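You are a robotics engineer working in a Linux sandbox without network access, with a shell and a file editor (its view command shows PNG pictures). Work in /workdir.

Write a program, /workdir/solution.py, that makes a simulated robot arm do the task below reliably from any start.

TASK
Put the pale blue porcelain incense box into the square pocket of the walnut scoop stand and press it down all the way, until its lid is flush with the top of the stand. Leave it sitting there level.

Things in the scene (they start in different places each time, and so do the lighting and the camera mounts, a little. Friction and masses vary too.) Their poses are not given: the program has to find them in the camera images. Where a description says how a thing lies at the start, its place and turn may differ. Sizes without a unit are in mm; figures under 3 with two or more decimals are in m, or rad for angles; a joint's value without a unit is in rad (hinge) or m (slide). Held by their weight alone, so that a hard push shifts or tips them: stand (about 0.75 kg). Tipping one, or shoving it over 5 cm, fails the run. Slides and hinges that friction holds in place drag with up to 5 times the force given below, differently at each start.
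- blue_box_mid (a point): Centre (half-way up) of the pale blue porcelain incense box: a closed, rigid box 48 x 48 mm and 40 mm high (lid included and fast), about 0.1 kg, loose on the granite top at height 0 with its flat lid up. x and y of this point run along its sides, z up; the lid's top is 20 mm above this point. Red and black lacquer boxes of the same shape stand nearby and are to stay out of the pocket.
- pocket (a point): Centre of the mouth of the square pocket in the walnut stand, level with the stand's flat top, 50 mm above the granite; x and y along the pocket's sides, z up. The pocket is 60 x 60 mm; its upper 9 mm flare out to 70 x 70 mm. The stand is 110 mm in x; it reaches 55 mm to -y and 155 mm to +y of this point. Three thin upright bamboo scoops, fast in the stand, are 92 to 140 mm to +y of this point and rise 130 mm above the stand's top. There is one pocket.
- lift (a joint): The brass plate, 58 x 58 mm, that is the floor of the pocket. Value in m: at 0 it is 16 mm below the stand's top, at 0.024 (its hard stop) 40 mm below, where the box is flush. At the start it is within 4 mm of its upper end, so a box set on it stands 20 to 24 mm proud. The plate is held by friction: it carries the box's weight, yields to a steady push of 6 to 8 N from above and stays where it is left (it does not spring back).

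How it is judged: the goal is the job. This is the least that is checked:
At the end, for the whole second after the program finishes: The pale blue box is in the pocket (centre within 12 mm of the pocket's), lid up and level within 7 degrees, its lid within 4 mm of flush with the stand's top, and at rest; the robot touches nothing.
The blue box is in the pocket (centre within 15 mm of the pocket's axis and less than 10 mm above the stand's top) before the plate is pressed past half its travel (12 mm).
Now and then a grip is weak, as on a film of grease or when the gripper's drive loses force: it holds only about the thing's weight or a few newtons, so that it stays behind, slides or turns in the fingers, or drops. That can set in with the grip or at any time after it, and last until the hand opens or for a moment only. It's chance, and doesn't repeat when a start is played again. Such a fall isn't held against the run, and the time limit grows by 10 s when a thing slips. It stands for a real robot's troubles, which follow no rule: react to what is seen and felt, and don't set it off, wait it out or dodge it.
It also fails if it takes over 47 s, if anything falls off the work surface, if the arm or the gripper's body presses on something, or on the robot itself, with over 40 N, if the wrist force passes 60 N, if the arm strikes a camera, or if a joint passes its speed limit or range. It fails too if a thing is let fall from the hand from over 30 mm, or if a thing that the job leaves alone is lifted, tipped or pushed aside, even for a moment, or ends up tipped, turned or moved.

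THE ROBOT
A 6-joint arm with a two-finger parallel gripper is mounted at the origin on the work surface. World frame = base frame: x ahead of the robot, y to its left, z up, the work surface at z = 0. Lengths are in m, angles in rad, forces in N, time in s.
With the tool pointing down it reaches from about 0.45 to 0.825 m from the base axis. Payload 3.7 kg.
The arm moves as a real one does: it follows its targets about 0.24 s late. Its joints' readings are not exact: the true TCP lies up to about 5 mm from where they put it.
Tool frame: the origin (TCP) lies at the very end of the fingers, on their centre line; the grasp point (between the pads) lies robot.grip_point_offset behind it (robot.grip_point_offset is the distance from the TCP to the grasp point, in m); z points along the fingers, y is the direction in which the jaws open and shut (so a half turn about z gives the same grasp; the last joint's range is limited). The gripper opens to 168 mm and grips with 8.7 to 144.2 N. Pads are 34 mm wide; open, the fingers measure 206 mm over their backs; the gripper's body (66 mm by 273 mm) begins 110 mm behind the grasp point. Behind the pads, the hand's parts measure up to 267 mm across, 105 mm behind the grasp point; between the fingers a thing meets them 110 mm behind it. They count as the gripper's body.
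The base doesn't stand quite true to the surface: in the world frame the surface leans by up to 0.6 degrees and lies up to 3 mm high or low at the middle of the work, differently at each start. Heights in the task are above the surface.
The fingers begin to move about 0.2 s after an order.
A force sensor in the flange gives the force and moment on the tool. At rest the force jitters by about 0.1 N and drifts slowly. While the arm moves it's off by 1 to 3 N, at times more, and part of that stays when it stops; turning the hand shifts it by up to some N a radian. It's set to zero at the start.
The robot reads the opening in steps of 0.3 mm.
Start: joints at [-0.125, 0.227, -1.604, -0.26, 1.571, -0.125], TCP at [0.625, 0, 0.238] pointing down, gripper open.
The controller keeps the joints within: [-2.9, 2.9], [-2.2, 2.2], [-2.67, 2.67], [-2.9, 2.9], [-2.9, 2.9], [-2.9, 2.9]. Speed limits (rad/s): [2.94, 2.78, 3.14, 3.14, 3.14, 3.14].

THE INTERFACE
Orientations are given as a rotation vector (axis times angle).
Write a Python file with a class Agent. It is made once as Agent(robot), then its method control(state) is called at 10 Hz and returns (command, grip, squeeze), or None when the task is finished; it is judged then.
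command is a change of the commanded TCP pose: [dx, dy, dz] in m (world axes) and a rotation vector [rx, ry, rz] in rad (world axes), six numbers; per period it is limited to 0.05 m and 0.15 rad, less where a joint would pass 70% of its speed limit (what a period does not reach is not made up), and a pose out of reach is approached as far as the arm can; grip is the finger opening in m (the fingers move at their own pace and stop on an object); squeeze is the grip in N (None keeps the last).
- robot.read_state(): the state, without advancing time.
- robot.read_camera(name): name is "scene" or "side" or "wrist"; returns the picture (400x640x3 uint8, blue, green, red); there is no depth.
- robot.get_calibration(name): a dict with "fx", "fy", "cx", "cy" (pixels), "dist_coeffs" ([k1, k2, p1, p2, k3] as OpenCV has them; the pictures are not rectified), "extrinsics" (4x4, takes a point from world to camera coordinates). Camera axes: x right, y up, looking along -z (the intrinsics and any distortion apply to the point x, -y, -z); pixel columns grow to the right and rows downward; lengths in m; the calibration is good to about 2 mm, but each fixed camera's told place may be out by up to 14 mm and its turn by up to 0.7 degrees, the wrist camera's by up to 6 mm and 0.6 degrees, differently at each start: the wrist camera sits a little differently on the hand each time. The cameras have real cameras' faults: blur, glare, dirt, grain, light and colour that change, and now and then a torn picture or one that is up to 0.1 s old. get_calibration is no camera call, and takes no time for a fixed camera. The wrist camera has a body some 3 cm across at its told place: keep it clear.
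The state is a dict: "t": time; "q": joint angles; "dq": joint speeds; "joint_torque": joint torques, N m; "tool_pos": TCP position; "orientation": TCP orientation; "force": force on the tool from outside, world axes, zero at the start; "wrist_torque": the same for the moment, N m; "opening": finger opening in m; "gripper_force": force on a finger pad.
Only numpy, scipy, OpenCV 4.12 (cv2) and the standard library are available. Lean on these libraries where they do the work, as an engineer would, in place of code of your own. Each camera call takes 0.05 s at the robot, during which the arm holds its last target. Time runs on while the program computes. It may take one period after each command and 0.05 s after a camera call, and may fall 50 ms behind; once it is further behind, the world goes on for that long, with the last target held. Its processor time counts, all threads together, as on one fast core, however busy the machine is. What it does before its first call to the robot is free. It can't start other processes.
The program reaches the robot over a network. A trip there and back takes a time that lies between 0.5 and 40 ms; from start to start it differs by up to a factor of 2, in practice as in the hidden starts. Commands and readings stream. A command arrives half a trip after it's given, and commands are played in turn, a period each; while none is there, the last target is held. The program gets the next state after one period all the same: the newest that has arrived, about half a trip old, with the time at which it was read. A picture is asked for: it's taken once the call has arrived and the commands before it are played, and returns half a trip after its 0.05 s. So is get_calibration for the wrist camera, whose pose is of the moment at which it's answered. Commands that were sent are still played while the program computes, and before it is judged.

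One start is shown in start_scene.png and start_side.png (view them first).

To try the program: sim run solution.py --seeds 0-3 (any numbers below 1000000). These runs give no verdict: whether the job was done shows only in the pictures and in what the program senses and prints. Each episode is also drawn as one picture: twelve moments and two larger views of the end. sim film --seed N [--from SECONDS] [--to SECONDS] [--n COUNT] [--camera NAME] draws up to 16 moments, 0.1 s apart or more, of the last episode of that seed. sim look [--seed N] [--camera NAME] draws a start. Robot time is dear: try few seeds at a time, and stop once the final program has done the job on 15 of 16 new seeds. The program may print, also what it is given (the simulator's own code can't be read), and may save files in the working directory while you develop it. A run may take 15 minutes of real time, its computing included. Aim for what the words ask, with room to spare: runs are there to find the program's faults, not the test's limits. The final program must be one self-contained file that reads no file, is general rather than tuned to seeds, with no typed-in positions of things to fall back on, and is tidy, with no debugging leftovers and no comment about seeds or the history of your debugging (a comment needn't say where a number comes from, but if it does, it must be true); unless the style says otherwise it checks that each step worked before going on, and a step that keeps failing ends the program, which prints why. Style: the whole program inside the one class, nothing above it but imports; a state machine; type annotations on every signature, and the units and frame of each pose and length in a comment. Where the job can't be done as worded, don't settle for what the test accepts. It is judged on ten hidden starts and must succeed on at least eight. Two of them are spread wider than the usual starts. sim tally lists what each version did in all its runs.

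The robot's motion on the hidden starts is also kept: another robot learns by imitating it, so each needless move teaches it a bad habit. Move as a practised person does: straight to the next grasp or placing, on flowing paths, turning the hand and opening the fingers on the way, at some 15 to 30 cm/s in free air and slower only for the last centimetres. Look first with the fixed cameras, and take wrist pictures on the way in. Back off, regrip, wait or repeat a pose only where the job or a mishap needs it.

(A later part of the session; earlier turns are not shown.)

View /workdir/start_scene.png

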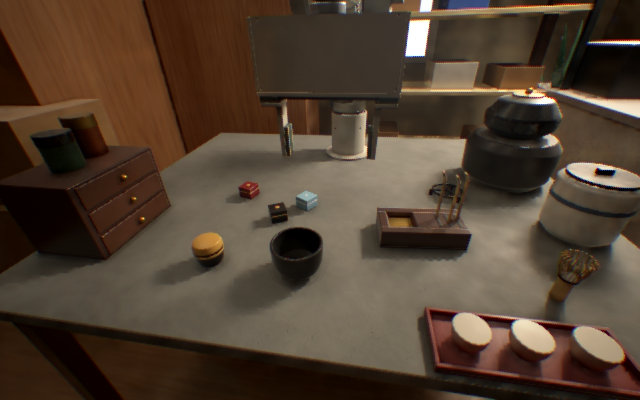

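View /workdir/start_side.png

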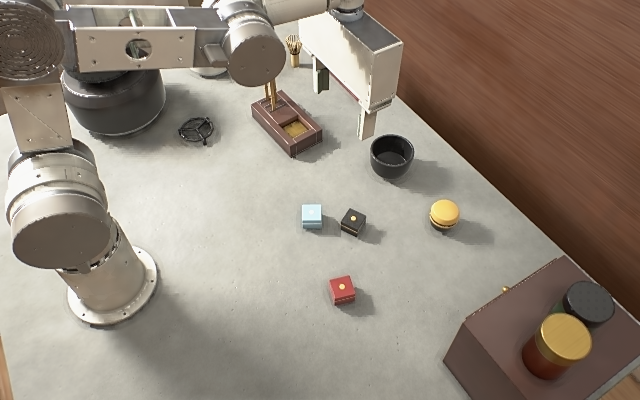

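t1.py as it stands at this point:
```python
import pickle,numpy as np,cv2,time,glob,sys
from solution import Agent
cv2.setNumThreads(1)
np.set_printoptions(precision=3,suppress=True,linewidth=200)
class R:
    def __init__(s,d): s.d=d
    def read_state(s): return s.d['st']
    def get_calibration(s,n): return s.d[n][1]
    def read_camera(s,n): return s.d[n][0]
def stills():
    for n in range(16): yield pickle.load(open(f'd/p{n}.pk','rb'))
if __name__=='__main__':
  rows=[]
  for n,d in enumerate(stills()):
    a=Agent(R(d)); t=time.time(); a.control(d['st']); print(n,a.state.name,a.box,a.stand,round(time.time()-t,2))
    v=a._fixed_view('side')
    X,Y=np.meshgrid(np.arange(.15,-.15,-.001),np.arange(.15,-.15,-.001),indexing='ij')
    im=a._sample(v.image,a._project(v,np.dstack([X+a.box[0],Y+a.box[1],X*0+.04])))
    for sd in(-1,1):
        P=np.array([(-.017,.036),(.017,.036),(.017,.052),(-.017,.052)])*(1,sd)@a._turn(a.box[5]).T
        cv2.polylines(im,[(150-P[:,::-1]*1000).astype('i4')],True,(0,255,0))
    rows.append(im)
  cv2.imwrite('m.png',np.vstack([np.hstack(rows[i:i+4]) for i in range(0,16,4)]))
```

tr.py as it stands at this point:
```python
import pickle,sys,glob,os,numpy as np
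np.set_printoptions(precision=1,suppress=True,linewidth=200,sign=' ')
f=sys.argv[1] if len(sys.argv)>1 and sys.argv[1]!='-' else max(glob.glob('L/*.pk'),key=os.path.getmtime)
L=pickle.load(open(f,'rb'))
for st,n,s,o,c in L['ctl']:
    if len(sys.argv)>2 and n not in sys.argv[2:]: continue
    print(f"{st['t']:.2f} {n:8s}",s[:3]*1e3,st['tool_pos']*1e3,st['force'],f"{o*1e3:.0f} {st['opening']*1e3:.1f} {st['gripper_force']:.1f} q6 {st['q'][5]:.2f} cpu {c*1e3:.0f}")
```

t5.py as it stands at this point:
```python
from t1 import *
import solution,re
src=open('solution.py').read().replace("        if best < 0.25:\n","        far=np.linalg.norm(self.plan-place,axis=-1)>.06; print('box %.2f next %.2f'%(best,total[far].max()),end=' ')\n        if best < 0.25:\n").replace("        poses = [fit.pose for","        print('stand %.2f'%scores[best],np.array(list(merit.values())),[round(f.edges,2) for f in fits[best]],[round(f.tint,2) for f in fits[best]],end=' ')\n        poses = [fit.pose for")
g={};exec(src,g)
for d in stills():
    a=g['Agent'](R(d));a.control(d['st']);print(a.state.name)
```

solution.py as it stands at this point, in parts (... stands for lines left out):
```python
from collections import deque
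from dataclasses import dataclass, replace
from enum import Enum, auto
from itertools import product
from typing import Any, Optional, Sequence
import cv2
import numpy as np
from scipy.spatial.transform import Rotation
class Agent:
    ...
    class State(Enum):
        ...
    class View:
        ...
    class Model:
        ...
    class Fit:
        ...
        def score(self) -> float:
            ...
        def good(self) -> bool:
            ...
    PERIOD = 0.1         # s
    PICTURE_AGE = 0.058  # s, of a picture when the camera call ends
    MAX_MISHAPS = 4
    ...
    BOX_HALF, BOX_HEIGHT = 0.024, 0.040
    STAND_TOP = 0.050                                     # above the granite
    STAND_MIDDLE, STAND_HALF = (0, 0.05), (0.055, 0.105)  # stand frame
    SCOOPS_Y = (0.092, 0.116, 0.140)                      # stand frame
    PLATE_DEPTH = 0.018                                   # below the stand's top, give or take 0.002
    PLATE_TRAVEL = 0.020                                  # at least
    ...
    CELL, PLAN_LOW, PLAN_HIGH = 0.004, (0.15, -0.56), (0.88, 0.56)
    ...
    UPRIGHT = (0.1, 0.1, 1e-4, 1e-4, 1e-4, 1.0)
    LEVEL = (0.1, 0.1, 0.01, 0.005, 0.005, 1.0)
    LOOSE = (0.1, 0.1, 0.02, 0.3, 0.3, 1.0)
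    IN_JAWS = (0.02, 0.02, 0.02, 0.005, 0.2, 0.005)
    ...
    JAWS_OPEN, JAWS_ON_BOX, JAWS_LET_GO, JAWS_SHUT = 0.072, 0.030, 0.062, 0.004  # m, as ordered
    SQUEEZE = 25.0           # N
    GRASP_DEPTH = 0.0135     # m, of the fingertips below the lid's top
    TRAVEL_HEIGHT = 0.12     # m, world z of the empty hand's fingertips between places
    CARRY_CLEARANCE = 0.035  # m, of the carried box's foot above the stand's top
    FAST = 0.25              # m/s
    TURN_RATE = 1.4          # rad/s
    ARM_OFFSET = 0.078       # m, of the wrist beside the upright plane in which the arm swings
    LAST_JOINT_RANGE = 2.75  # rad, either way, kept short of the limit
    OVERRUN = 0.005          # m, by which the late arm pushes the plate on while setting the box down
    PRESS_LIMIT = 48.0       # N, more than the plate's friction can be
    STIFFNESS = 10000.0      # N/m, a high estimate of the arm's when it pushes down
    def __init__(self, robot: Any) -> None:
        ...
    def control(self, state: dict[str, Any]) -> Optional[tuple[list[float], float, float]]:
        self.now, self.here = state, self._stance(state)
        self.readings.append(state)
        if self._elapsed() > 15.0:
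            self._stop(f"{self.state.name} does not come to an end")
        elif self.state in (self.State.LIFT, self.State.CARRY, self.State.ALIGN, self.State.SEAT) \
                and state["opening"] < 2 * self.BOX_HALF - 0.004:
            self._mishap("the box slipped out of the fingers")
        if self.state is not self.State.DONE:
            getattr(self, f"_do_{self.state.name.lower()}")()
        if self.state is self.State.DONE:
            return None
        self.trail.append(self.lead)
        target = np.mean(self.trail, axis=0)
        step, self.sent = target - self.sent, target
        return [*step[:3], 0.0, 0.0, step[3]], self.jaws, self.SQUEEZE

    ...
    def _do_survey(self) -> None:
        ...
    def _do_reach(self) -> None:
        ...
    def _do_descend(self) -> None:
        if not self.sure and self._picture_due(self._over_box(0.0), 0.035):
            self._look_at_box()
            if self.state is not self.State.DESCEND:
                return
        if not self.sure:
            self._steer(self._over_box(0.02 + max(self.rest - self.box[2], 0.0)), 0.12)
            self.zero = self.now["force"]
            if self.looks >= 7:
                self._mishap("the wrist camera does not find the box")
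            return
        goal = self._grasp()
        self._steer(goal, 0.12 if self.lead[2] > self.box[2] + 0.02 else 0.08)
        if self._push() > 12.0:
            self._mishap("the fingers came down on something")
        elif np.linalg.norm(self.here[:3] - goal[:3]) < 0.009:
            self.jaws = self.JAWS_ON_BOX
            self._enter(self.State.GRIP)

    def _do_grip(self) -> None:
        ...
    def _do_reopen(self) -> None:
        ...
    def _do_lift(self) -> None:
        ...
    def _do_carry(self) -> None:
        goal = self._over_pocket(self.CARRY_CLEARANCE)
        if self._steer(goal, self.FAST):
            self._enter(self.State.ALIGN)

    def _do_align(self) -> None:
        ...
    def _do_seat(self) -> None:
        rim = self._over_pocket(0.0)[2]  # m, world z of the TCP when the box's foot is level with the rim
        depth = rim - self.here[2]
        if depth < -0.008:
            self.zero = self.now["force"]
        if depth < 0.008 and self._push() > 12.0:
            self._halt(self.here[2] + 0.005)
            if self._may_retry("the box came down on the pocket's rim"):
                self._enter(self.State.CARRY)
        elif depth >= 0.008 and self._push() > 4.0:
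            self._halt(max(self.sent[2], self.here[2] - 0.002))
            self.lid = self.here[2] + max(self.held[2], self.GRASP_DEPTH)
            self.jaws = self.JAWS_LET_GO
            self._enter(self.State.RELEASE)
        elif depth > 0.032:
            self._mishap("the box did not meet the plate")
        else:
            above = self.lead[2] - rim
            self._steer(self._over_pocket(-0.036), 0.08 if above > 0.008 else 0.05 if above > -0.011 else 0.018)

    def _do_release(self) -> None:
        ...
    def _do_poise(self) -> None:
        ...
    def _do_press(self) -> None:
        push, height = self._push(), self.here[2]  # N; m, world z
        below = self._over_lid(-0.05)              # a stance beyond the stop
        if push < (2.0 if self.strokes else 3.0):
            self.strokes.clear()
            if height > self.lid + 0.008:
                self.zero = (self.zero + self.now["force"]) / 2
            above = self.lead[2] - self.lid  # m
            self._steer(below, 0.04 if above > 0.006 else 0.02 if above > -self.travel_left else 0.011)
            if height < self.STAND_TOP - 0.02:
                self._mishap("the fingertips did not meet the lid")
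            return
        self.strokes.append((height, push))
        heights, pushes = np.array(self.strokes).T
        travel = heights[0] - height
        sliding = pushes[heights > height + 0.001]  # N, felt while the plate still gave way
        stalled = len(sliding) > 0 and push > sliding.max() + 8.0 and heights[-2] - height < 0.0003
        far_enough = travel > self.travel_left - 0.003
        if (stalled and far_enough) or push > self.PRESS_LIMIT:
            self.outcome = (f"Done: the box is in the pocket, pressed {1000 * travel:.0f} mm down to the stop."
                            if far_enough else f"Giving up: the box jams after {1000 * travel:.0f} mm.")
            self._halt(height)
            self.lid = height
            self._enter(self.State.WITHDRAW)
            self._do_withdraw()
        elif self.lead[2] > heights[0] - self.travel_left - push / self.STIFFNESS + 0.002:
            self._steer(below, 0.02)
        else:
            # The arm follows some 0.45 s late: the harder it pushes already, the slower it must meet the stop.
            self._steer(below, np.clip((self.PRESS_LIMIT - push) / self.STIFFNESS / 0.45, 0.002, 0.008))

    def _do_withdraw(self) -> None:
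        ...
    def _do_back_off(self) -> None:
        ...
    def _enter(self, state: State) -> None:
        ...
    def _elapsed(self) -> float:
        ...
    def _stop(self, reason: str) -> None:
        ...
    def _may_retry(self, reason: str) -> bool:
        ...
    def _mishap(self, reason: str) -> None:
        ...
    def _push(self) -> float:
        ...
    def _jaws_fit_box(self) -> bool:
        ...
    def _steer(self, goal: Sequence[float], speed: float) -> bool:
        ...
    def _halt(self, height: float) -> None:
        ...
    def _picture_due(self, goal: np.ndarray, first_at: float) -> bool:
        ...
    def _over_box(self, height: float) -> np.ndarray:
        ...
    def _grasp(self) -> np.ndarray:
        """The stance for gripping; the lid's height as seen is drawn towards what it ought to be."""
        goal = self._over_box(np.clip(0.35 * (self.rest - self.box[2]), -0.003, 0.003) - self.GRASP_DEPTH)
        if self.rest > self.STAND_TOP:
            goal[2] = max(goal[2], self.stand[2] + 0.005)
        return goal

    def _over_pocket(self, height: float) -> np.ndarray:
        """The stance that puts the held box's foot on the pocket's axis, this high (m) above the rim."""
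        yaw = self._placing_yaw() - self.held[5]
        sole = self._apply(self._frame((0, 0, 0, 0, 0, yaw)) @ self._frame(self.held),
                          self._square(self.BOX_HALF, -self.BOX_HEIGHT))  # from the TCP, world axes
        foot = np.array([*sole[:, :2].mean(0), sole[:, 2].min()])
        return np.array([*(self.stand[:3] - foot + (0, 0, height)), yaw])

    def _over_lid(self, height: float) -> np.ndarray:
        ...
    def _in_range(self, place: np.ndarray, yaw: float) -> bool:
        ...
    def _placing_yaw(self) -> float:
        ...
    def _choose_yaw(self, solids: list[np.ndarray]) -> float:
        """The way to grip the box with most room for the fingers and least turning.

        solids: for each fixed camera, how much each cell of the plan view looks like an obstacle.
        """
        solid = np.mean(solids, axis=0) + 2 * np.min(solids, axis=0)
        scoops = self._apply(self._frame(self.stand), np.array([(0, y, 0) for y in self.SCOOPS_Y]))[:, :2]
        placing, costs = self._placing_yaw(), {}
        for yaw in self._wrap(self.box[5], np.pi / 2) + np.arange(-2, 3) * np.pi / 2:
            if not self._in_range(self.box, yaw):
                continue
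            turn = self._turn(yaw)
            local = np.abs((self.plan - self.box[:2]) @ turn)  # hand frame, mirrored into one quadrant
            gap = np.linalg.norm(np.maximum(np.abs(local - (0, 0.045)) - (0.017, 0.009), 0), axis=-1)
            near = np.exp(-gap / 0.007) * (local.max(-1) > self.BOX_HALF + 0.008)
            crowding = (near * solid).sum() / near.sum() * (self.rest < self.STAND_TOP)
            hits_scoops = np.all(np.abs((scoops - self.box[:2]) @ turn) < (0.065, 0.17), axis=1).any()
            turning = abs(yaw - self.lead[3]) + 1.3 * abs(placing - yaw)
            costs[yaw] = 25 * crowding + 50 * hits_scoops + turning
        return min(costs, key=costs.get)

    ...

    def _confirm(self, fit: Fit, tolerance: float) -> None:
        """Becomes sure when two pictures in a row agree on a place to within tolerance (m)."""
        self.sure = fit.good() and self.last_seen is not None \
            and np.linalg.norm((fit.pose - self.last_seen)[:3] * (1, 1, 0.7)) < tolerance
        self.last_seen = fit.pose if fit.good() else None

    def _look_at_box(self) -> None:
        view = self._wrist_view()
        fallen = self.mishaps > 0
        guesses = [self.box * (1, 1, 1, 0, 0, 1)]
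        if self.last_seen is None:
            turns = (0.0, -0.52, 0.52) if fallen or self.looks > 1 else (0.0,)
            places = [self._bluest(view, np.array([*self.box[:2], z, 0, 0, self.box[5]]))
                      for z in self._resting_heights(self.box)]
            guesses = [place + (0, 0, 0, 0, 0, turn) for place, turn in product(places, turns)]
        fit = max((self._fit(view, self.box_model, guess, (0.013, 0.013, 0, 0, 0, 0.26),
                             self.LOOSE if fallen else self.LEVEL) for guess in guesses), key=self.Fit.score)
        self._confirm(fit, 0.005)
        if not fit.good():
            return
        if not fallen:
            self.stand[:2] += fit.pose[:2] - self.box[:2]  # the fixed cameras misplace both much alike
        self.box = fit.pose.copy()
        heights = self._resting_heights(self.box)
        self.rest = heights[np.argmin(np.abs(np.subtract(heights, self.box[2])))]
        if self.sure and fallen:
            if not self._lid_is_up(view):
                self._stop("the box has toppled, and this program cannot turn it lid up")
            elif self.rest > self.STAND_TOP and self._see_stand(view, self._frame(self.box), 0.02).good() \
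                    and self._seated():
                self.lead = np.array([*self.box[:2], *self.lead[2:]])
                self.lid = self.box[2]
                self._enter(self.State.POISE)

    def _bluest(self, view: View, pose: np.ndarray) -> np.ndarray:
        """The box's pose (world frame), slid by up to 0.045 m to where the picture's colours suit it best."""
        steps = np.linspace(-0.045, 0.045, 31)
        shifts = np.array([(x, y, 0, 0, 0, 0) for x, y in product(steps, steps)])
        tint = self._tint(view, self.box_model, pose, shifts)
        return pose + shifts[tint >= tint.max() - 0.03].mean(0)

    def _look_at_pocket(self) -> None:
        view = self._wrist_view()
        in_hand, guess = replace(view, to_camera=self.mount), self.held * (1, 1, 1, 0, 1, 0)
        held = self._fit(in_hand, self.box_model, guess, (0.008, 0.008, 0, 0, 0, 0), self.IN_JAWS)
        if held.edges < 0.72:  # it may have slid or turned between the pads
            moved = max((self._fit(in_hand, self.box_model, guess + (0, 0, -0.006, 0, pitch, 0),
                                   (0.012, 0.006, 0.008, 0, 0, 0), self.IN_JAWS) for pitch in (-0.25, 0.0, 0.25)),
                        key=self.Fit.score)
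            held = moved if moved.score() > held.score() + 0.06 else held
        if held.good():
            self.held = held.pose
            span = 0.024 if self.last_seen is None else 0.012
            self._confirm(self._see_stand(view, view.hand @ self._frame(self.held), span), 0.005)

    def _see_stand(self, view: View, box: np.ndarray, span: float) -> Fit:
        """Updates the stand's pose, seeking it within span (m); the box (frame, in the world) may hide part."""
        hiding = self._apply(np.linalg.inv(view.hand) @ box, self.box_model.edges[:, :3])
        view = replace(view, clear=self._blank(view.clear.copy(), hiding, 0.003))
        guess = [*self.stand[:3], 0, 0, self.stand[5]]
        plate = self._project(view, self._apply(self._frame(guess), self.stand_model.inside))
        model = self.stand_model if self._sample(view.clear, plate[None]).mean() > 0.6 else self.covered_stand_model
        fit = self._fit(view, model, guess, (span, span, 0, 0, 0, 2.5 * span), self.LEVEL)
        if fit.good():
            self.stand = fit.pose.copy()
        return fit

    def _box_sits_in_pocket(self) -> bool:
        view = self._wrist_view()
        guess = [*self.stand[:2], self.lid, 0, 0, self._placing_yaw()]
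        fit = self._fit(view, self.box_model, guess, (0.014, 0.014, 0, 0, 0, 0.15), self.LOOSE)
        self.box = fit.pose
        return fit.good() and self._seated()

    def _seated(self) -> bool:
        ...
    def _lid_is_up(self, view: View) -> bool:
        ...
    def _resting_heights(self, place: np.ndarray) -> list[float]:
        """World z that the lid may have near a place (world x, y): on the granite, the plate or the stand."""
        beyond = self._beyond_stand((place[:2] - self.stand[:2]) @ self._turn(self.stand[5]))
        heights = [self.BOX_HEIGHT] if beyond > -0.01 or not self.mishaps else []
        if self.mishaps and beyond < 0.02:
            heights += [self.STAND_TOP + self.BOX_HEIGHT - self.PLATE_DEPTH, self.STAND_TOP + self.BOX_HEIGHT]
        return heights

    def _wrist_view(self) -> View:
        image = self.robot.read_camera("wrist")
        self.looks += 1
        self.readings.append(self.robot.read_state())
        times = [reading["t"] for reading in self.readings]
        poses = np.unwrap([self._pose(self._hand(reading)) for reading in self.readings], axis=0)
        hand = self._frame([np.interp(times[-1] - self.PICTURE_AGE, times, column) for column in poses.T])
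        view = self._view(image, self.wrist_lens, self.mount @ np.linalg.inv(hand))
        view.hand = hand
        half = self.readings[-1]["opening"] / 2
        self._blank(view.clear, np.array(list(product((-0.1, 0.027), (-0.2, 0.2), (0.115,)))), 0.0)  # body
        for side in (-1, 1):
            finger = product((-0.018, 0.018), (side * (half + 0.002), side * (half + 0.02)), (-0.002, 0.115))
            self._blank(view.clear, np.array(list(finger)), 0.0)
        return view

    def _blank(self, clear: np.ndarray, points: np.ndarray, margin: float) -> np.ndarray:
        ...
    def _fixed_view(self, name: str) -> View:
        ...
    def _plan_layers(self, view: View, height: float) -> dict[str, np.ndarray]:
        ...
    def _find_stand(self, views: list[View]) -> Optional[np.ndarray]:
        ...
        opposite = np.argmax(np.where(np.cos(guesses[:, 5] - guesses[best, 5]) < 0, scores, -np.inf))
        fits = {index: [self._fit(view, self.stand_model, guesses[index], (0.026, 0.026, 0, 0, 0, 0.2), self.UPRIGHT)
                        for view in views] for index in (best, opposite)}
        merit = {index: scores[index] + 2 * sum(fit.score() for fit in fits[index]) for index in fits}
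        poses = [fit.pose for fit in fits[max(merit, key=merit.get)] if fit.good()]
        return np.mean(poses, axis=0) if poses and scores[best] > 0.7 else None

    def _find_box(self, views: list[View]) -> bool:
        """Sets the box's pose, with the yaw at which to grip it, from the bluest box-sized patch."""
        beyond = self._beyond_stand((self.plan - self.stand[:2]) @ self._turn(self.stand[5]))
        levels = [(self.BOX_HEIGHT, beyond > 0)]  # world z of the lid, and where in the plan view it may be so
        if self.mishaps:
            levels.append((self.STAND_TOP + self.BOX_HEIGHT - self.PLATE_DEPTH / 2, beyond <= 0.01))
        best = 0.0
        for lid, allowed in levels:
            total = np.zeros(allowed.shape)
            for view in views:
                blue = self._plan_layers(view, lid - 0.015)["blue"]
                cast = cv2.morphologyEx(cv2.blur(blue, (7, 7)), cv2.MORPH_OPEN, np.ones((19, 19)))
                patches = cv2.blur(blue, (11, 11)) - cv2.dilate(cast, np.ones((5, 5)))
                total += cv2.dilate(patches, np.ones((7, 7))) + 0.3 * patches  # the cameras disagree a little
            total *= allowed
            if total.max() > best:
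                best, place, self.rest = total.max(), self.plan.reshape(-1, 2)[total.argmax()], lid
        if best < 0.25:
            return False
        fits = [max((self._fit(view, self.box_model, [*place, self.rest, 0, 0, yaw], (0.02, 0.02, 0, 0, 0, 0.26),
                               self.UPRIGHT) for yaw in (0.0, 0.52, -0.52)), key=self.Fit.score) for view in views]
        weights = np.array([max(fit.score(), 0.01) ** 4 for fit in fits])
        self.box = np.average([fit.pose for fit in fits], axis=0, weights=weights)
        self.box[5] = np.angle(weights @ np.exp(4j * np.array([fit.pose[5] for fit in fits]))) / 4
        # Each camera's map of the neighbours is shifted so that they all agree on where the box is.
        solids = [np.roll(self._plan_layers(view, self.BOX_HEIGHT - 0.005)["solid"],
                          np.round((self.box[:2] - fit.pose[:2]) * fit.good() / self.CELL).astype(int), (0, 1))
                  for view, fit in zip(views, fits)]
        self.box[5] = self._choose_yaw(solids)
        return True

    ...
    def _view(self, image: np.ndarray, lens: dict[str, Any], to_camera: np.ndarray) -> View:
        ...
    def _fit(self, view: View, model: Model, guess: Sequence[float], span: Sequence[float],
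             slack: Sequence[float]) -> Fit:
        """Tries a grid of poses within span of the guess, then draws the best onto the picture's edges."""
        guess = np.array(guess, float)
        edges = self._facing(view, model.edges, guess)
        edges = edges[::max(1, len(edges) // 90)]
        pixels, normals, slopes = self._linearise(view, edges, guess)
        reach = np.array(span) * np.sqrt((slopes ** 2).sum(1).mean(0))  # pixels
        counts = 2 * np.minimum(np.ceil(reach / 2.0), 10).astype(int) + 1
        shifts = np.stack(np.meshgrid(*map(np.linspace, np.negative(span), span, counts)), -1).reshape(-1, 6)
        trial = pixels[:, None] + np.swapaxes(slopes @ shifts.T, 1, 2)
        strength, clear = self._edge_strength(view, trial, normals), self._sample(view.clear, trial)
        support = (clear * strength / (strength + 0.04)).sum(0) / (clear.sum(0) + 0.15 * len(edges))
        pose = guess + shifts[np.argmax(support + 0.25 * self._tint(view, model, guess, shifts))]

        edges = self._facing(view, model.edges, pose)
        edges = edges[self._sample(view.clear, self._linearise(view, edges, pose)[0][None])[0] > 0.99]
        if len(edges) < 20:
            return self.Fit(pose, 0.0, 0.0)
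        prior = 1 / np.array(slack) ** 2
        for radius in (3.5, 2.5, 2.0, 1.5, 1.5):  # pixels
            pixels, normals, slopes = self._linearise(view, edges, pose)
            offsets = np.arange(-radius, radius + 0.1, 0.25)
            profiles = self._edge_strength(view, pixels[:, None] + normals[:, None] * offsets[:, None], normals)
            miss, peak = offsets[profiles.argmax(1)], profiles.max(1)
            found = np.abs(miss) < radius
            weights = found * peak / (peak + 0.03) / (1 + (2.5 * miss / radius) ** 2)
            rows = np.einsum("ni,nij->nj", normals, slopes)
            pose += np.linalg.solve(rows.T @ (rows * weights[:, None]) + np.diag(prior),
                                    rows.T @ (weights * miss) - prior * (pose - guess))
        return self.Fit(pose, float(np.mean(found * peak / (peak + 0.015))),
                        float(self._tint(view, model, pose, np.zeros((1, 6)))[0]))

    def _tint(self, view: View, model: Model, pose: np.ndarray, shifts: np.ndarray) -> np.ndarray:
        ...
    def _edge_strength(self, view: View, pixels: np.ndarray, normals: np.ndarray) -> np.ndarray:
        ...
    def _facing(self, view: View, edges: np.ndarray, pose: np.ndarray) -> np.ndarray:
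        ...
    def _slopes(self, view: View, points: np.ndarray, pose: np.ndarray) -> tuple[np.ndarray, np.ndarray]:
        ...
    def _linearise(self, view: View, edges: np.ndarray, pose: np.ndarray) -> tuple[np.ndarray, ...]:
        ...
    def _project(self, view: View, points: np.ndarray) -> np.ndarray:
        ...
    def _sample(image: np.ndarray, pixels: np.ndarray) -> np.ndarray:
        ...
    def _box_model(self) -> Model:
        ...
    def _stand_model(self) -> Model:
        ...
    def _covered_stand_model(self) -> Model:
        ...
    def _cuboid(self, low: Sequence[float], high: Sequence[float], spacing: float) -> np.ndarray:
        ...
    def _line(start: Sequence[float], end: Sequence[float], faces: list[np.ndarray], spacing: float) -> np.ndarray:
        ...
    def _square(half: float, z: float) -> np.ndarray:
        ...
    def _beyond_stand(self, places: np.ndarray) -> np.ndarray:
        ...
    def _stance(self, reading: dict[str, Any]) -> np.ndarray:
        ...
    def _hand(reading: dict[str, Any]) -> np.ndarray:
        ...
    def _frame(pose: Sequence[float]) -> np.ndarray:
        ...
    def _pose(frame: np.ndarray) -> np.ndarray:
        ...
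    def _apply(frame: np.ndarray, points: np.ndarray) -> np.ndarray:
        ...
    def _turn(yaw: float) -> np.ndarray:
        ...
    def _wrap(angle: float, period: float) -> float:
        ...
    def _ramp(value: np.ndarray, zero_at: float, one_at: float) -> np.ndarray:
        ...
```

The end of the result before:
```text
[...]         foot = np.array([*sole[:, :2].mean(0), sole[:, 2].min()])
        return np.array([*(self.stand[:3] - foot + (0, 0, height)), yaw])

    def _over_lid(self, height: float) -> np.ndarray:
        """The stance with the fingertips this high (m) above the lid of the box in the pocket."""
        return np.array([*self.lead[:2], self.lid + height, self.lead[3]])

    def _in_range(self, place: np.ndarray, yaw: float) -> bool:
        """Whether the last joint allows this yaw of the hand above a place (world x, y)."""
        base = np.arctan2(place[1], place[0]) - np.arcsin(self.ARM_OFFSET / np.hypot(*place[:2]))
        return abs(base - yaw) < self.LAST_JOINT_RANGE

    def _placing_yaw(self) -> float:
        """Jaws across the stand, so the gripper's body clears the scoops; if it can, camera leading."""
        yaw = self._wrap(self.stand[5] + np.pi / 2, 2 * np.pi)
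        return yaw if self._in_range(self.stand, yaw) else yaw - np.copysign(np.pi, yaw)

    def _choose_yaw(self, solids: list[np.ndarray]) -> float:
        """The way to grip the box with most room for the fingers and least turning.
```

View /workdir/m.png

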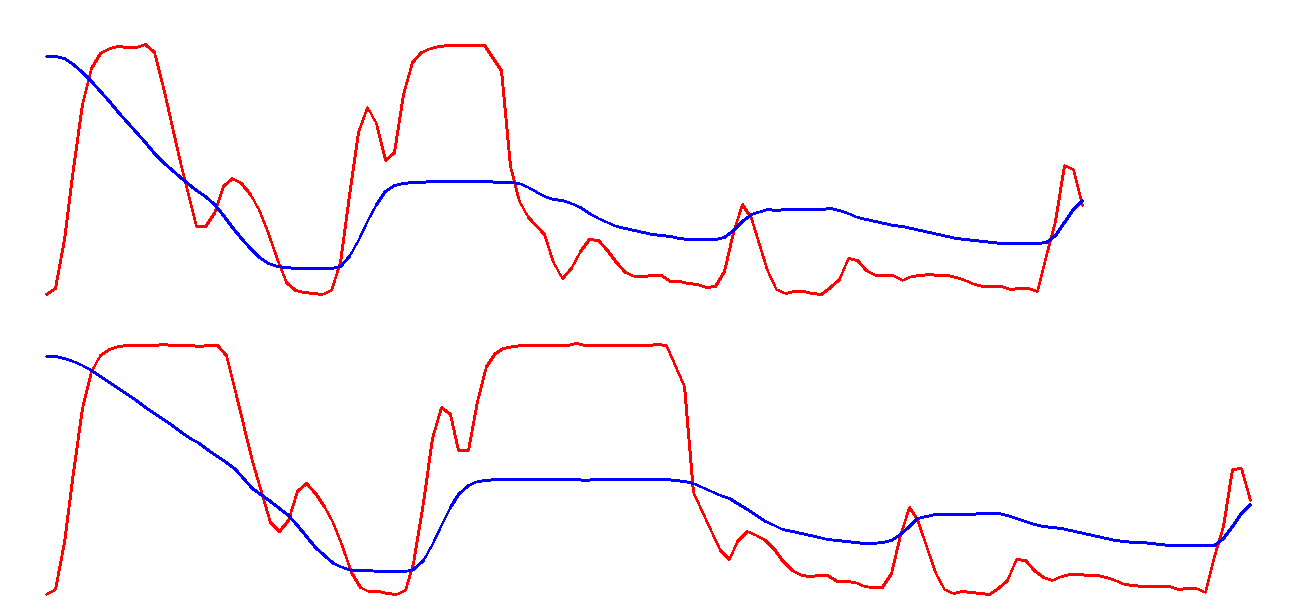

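```bash
cd /workdir; sed -i "s/>.06; print('box %.2f next %.2f'%(best,total\[far\].max()),end=' ')/>.085; print('box %.2f next %.2f'%(best,total[far].max()),self.plan[far][total[far].argmax()],end=' ')/" t5.py; python3 t5.py | sed 's/.*box/box/'
```

```text
box 1.78 next 0.39 [ 0.762 -0.476] REACH
box 1.28 next 0.51 [ 0.618 -0.036] REACH
box 1.77 next 0.35 [0.382 0.396] REACH
box 1.85 next 0.33 [ 0.822 -0.468] REACH
box 1.89 next 0.53 [0.314 0.372] REACH
box 1.26 next 0.71 [0.29  0.408] REACH
box 1.72 next 0.70 [0.862 0.28 ] REACH
box 1.52 next 0.55 [0.458 0.556] REACH
box 0.91 next 0.51 [ 0.778 -0.484] REACH
box 1.84 next 0.46 [ 0.846 -0.556] REACH
box 1.92 next 0.51 [0.394 0.44 ] REACH
box 1.34 next 0.44 [ 0.41  -0.324] REACH
box 1.80 next 0.48 [ 0.49  -0.128] REACH
box 1.58 next 0.44 [0.334 0.428] REACH
box 1.56 next 0.46 [0.878 0.28 ] REACH
box 1.46 next 0.35 [0.346 0.42 ] REACH
```

```bash
cd /workdir; python3 - <<'E'
s=open('solution.py').read()
def rep(a,b):
    global s
    assert s.count(a)==1,(s.count(a),a)
    s=s.replace(a,b)
def between(a,b,new):
    global s
    i=s.index(a); j=s.index(b,i); s=s[:i]+new+s[j:]
between("    def _find_box","        weights = np.array([max(fit.score()",'''    def _blue_patches(self, views: list[View]) -> list[tuple[float, float, float, float]]:
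        """The likeliest box-sized blue patches, as (score, x, y, z of the lid); m, world frame."""
        beyond = self._beyond_stand((self.plan - self.stand[:2]) @ self._turn(self.stand[5]))
        levels = [(self.BOX_HEIGHT, beyond > 0)]  # world z of the lid, and where in the plan view it may be so
        if self.mishaps:
            levels.append((self.STAND_TOP + self.BOX_HEIGHT - self.PLATE_DEPTH / 2, beyond <= 0.01))
        found = []
        for lid, allowed in levels:
            total = np.zeros(allowed.shape)
            for view in views:
                blue = self._plan_layers(view, lid - 0.015)["blue"]
                cast = cv2.morphologyEx(cv2.blur(blue, (7, 7)), cv2.MORPH_OPEN, np.ones((19, 19)))
                patches = cv2.blur(blue, (11, 11)) - cv2.dilate(cast, np.ones((5, 5)))
                total += cv2.dilate(patches, np.ones((7, 7))) + 0.3 * patches  # the cameras disagree a little
            total *= allowed
            peaks = (total == cv2.dilate(total, np.ones((25, 25)))) & (total > 0.25)
            found += [(score, *place, lid) for score, place in zip(total[peaks], self.plan[peaks])]
        found.sort(reverse=True)
        return [patch for patch in found[:3] if patch[0] > 0.6 * found[0][0]]

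    def _find_box(self, views: list[View]) -> bool:
        """Sets the box's pose (world frame), with the yaw at which to grip it; False if it is not seen."""
        candidates, merits = [], []
        for score, *place in self._blue_patches(views):
            candidates.append([max((self._fit(view, self.box_model, [*place, 0, 0, yaw], (0.02, 0.02, 0, 0, 0, 0.26),
                                              self.UPRIGHT) for yaw in (0.0, 0.52, -0.52)), key=self.Fit.score)
                               for view in views])
            merits.append(score + sum(fit.score() for fit in candidates[-1]))
        if not candidates:
            return False
        fits = candidates[np.argmax(merits)]
        self.rest = fits[0].pose[2]
''')
rep("""        if self.rest > self.STAND_TOP:
            goal[2] = max(goal[2], self.stand[2] + 0.005)""","""        if self.rest > self.STAND_TOP:  # on the stand or in it: the fingertips must stay above its top
            goal[2] = max(goal[2], self.stand[2] + 0.005)""")
rep("""            self.lid = self.here[2] + max(self.held[2], self.GRASP_DEPTH)
""","""            self.lid = max(self.here[2] + max(self.held[2], self.GRASP_DEPTH),
                           self.stand[2] + self.PLATE_TRAVEL - 0.002)  # the higher guess, to be sure to clear it
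""")
rep("""@ self._frame(self.held),
                          self._square""","""@ self._frame(self.held),
                           self._square""")
rep("        depth = rim - self.here[2]\n","        depth = rim - self.here[2]       # m, of the box's foot in the pocket\n")
rep("            above = self.lead[2] - rim\n","            above = self.lead[2] - rim  # m\n")
rep("        travel = heights[0] - height\n","        travel = heights[0] - height  # m\n")
rep("        goal = self._grasp()\n","        goal = self._grasp()  # stance\n")
rep("""        goal = self._over_pocket(self.CARRY_CLEARANCE)
        if self._steer(goal, self.FAST):""","""        if self._steer(self._over_pocket(self.CARRY_CLEARANCE), self.FAST):""")
rep("            # The arm follows some 0.45 s late: the harder","            # A halt takes up to 0.45 s to act: the harder")
rep("it pushes already, the slower it must meet the stop.","the push already, the slower the stop must be met.")
rep("        target = np.mean(self.trail, axis=0)\n","        target = np.mean(self.trail, axis=0)  # stance; the mean rounds off corners and changes of speed\n")
rep("""    def _look_at_box(self) -> None:
""","""    def _look_at_box(self) -> None:
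        \"\"\"Updates the free box's pose (world frame). After a mishap it may lie anywhere, the pocket included.\"\"\"
""")
rep("""    def _look_at_pocket(self) -> None:
""","""    def _look_at_pocket(self) -> None:
        \"\"\"Updates the held box (hand frame) and the stand (world frame) from one picture.

        The error in the camera's mount shifts both alike, and so drops out of the placing.
        \"\"\"
""")
rep("        guess = [*self.stand[:3], 0, 0, self.stand[5]]\n","        guess = [*self.stand[:3], 0, 0, self.stand[5]]  # pose, world frame\n")
rep("self._placing_yaw()]\n","self._placing_yaw()]  # pose, world frame\n")
rep("""    def _wrist_view(self) -> View:
""","""    def _wrist_view(self) -> View:
        \"\"\"A wrist picture, placed by the hand's pose when it was taken, with the gripper masked out.\"\"\"
""")
rep("""        half = self.readings[-1]["opening"] / 2
        self._blank(view.clear, np.array(list(product((-0.1, 0.027), (-0.2, 0.2), (0.115,)))), 0.0)  # body
        for side in (-1, 1):
            finger = product((-0.018, 0.018), (side * (half + 0.002), side * (half + 0.02)), (-0.002, 0.115))
            self._blank(view.clear, np.array(list(finger)), 0.0)
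""","""        half = self.readings[-1]["opening"] / 2  # m
        body = ((-0.1, 0.027), (-0.2, 0.2), (0.115,))  # ranges of x, y and z; m, hand frame
        fingers = [((-0.018, 0.018), (side * (half + 0.002), side * (half + 0.02)), (-0.002, 0.115))
                   for side in (-1, 1)]
        for part in (body, *fingers):
            self._blank(view.clear, np.array(list(product(*part))), 0.0)
""")
rep("""            local = np.abs((self.plan - self.box[:2]) @ turn)  # hand frame, mirrored into one quadrant
            gap = np.linalg.norm(np.maximum(np.abs(local - (0, 0.045)) - (0.017, 0.009), 0), axis=-1)
""","""            local = np.abs((self.plan - self.box[:2]) @ turn)  # m, hand frame, mirrored into one quadrant
            middle, half = (0, self.JAWS_OPEN / 2 + 0.009), (0.017, 0.009)  # of an open finger; m, hand frame
            gap = np.linalg.norm(np.maximum(np.abs(local - middle) - half, 0), axis=-1)
""")
rep("        scoops = self._apply(self._frame(self.stand), np.array([(0, y, 0) for y in self.SCOOPS_Y]))[:, :2]\n","        scoops = self._apply(self._frame(self.stand), np.array([(0, y, 0) for y in self.SCOOPS_Y]))[:, :2]  # world\n")
rep("""            hits_scoops = np.all(np.abs((scoops - self.box[:2]) @ turn) < (0.065, 0.17), axis=1).any()
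""","""            body = (0.065, 0.17)  # half-size of the gripper's body, with room to spare; m, hand frame
            hits_scoops = np.all(np.abs((scoops - self.box[:2]) @ turn) < body, axis=1).any()
""")
rep("""Tries a grid of poses within span of the guess, then draws the best onto the picture's edges.\"\"\"""",
"""Tries a grid of poses within span of the guess, then draws the best onto the picture's edges.

        guess, span and slack are laid out as poses (m, rad), in the frame that view.to_camera starts from.
        \"\"\"""")
open('solution.py','w').write(s)
E
awk 'length>120' solution.py; python3 t1.py | cut -c1-70; sim run solution.py --seeds 100-107
```

```text
0 REACH [ 0.605 -0.18   0.04  -0.     0.     0.834] [ 0.486  0.097  0.
1 REACH [ 0.54  -0.049  0.04  -0.    -0.     1.576] [ 0.617  0.176  0.
2 REACH [ 0.691 -0.111  0.04   0.     0.    -0.001] [ 0.515  0.183  0.
3 REACH [ 0.52 -0.23  0.04 -0.   -0.    0.89] [ 0.569  0.1    0.05  -0
4 REACH [ 0.498 -0.006  0.04   0.     0.     0.96 ] [ 0.547  0.11   0.
5 REACH [ 0.551 -0.072  0.04  -0.     0.     1.004] [ 0.513  0.248  0.
6 REACH [ 0.572 -0.087  0.04  -0.     0.     1.872] [ 0.629  0.218  0.
7 REACH [ 0.416 -0.182  0.04   0.     0.     1.399] [ 0.59   0.093  0.
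8 REACH [ 0.629 -0.058  0.04   0.    -0.     0.834] [ 0.491  0.178  0.
9 REACH [ 0.536 -0.13   0.04  -0.     0.     1.445] [ 0.621  0.089  0.
10 REACH [ 0.555 -0.201  0.04  -0.     0.    -0.027] [ 0.557  0.155  0
11 REACH [ 0.34  -0.36   0.04   0.    -0.     1.401] [ 0.485  0.241  0
12 REACH [ 0.408 -0.148  0.04   0.     0.     1.063] [ 0.605  0.245  0
13 REACH [0.42  0.025 0.04  0.    0.    0.967] [ 0.472  0.204  0.05  -
14 REACH [ 0.526 -0.228  0.04   0.    -0.     1.126] [ 0.635  0.171  0
15 REACH [ 0.579 -0.037  0.04   0.    -0.     0.604] [ 0.58   0.135  0
seed 100: ran (13.82 s, 0.24 s of it while the program computed)
  peaks (forces smoothed over 0.04 s; joint_speed as a share of its limit): {'wrist_N': 36.12, 'joint_speed': 0.18}
  printed:
    Done: the box is in the pocket, pressed 19 mm down to the stop.
seed 101: ran (14.62 s, 0.3 s of it while the program computed)
  peaks (forces smoothed over 0.04 s; joint_speed as a share of its limit): {'wrist_N': 28.73, 'joint_speed': 0.35}
  printed:
    Done: the box is in the pocket, pressed 18 mm down to the stop.
seed 102: ran (13.95 s, 0.23 s of it while the program computed)
  peaks (forces smoothed over 0.04 s; joint_speed as a share of its limit): {'wrist_N': 40.06, 'joint_speed': 0.3}
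  printed:
    Done: the box is in the pocket, pressed 21 mm down to the stop.
seed 103: ran (15.27 s, 0.38 s of it while the program computed)
  peaks (forces smoothed over 0.04 s; joint_speed as a share of its limit): {'wrist_N': 35.41, 'joint_speed': 0.43}
  printed:
    6.4 s: the box came down on the pocket's rim; trying again.
    Done: the box is in the pocket, pressed 19 mm down to the stop.
seed 104: ran (13.58 s, 0.27 s of it while the program computed)
  peaks (forces smoothed over 0.04 s; joint_speed as a share of its limit): {'wrist_N': 29.33, 'joint_speed': 0.36}
  printed:
    Done: the box is in the pocket, pressed 20 mm down to the stop.
seed 105: ran (15.64 s, 0.23 s of it while the program computed)
  peaks (forces smoothed over 0.04 s; joint_speed as a share of its limit): {'wrist_N': 21.89, 'joint_speed': 0.24}
  printed:
    Done: the box is in the pocket, pressed 19 mm down to the stop.
seed 106: ran (12.65 s, 0.24 s of it while the program computed)
  peaks (forces smoothed over 0.04 s; joint_speed as a share of its limit): {'wrist_N': 25.05, 'joint_speed': 0.4}
  printed:
    Done: the box is in the pocket, pressed 21 mm down to the stop.
seed 107: ran (12.94 s, 0.22 s of it while the program computed)
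  peaks (forces smoothed over 0.04 s; joint_speed as a share of its limit): {'wrist_N': 26.79, 'joint_speed': 0.35}
  printed:
    Done: the box is in the pocket, pressed 21 mm down to the stop.
seed 100 drawn, picture: /workdir/pics/film_41_100.png
seed 101 drawn, picture: /workdir/pics/film_41_101.png
seed 102 drawn, picture: /workdir/pics/film_41_102.png
seed 103 drawn, picture: /workdir/pics/film_41_103.png
seed 104 drawn, picture: /workdir/pics/film_41_104.png
seed 105 drawn, picture: /workdir/pics/film_41_105.png
seed 106 drawn, picture: /workdir/pics/film_41_106.png
seed 107 drawn, picture: /workdir/pics/film_41_107.png
8 run
```

```bash
cd /workdir; sim film --seed 103 --from 4.6 --to 7.0 --n 12 --camera wrist; cat solution.py wrap.py > dev.py; sim run dev.py --seeds 103; python3 tr.py - ALIGN SEAT RELEASE; python3 fits.py 1.5 1
```

View /workdir/m.png

```text
picture: /workdir/pics/part_0_103.png
seed 103: ran (11.49 s, 0.55 s of it while the program computed)
  peaks (forces smoothed over 0.04 s; joint_speed as a share of its limit): {'wrist_N': 36.45, 'joint_speed': 0.43}
  printed:
    0.03 REACH [ 0.6248  0.      0.238  -0.    ] [ 0.484   0.0375  0.04   -0.      0.      1.49  ] [ 0.5052  0.2073  0.05   -0.     -0.      0.1641]
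          box [ 0.491   0.0284  0.0389 -0.0003  0.0015  1.5467] 0.77 0.60
          box [0.4911 0.028  0.038  0.0001 0.0005 1.5506] 0.80 0.61
    3.42 LIFT [0.4919 0.028  0.0267 1.5507]
          held [-0.0014 -0.0037  0.0083  0.0003 -0.0377  0.0018] 0.89 0.62
          stand [ 0.5143  0.2166  0.0506 -0.0001 -0.0005  0.1687] 0.52 0.48
          held [-0.0014 -0.0037  0.0083  0.0002 -0.04    0.0019] 0.89 0.73
          stand [ 0.5136  0.2141  0.0511 -0.0013 -0.0003  0.1676] 0.55 0.37
    5.38 SEAT [0.5113 0.2056 0.101  1.7343]
    6.38 RELEASE [0.5121 0.2138 0.0757 1.7362] push 23.8
          box [ 0.5128  0.228   0.0938 -0.0095  0.1172  1.7436] 0.68 0.20
          box [ 0.5123  0.2281  0.0956 -0.0163  0.1264  1.7391] 0.66 0.25
          box [ 0.5127  0.2281  0.0956 -0.0111  0.118   1.7345] 0.68 0.23
    7.7 s: the box does not sit in the pocket; trying again.
    8.45 REACH [0.511  0.2134 0.1199 1.7364] [ 0.5152  0.2439  0.081  -0.      0.      1.4145] [ 0.5136  0.2141  0.0511 -0.0013 -0.0003  0.1676]
          box [ 0.5091  0.2462  0.0719 -0.1201 -0.0107  1.7489] 0.61 0.70
          box [ 0.51    0.2429  0.0804 -0.0186  0.0304  1.7208] 0.76 0.65
          box [ 0.5099  0.2427  0.0815 -0.0221  0.0197  1.7128] 0.76 0.64
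          box [ 0.5102  0.2409  0.0867 -0.0297 -0.0501  1.7391] 0.66 0.63
          box [ 0.51    0.2478  0.0757 -0.113   0.0812  1.7486] 0.71 0.70
          box [ 0.5103  0.2428  0.0838 -0.0025  0.0409  1.7353] 0.84 0.64
          box [ 0.5103  0.2427  0.0825 -0.0021  0.0438  1.7437] 0.85 0.64
    Giving up: the box has toppled, and this program cannot turn it lid up.
    LOG L/14802472.pk
seed 103 drawn, picture: /workdir/pics/film_42_103.png
1 run
4.53 ALIGN    [ 509.5  175.6  113.7] [ 499.8   85.8  114.3] [-1.3  0.7 -1.4] 30 48.0 16.8 q6 -1.60 cpu 0
4.62 ALIGN    [ 511.4  190.9  111. ] [ 502.5  109.6  114.6] [-1.1  2.3 -1.4] 30 48.0 16.8 q6 -1.58 cpu 0
4.72 ALIGN    [ 512.   200.2  107. ] [ 505.3  133.9  114.6] [-1.9  1.1 -1.8] 30 48.0 16.8 q6 -1.56 cpu 65
4.97 ALIGN    [ 511.6  204.8  101.7] [ 509.7  180.6  111.8] [-1.5  2.6 -1.8] 30 48.0 16.8 q6 -1.52 cpu 0
5.08 ALIGN    [ 511.1  210.8   98.2] [ 510.4  187.1  110.8] [-2.4  1.  -0.9] 30 48.0 16.8 q6 -1.52 cpu 0
5.17 ALIGN    [ 510.8  214.5   96.1] [ 512.1  193.4  109.6] [-0.9  1.8 -0.2] 30 48.0 16.8 q6 -1.51 cpu 0
5.28 ALIGN    [ 510.7  215.9   95.3] [ 512.1  199.7  105.6] [-1.1  1.3 -1.1] 30 48.0 16.8 q6 -1.50 cpu 1
5.38 SEAT     [ 510.4  215.    95.4] [ 511.3  205.6  101. ] [-2.5  2.  -1.1] 30 48.0 16.8 q6 -1.49 cpu 34
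5.58 SEAT     [ 510.2  214.1   92.9] [ 510.7  213.4   96.7] [-0.9  2.1 -1.6] 30 48.0 16.8 q6 -1.48 cpu 0
5.67 SEAT     [ 510.   213.3   88.8] [ 510.8  214.7   96.3] [-1.6  1.9 -1.5] 30 48.0 16.8 q6 -1.48 cpu 0
5.78 SEAT     [ 510.   213.3   82.8] [ 511.5  214.9   96.7] [-2.1  1.8 -1. ] 30 48.0 16.8 q6 -1.48 cpu 0
5.88 SEAT     [ 510.   213.3   77.8] [ 511.9  215.    95.8] [-2.   2.1  0.1] 30 48.0 16.8 q6 -1.48 cpu 0
5.97 SEAT     [ 510.   213.3   73.8] [ 511.2  214.5   92.2] [-1.5  2.5 -0.4] 30 48.0 16.8 q6 -1.48 cpu 1
6.08 SEAT     [ 510.   213.3   71. ] [ 510.6  213.8   86.9] [-1.6  1.6 -1.1] 30 48.0 16.8 q6 -1.48 cpu 1
6.17 SEAT     [ 510.   213.3   69.2] [ 510.1  213.4   81.4] [-1.3  1.6 -1.1] 30 48.0 16.8 q6 -1.48 cpu 0
6.28 SEAT     [ 510.   213.3   67.4] [ 509.9  213.3   76.9] [-2.4  2.4  0.9] 30 48.0 16.8 q6 -1.48 cpu 0
6.38 RELEASE  [ 510.   213.3   73.7] [ 512.1  213.8   75.7] [-5.8  2.5 23.4] 62 48.0 25.0 q6 -1.48 cpu 0
6.47 RELEASE  [ 510.   213.3   73.7] [ 514.2  214.4   75.6] [-7.6  3.4 36. ] 62 48.0 25.0 q6 -1.48 cpu 0
6.58 RELEASE  [ 510.   213.3   73.7] [ 514.7  214.7   75. ] [-3.8  4.1 34.7] 62 48.0 25.0 q6 -1.48 cpu 0
```

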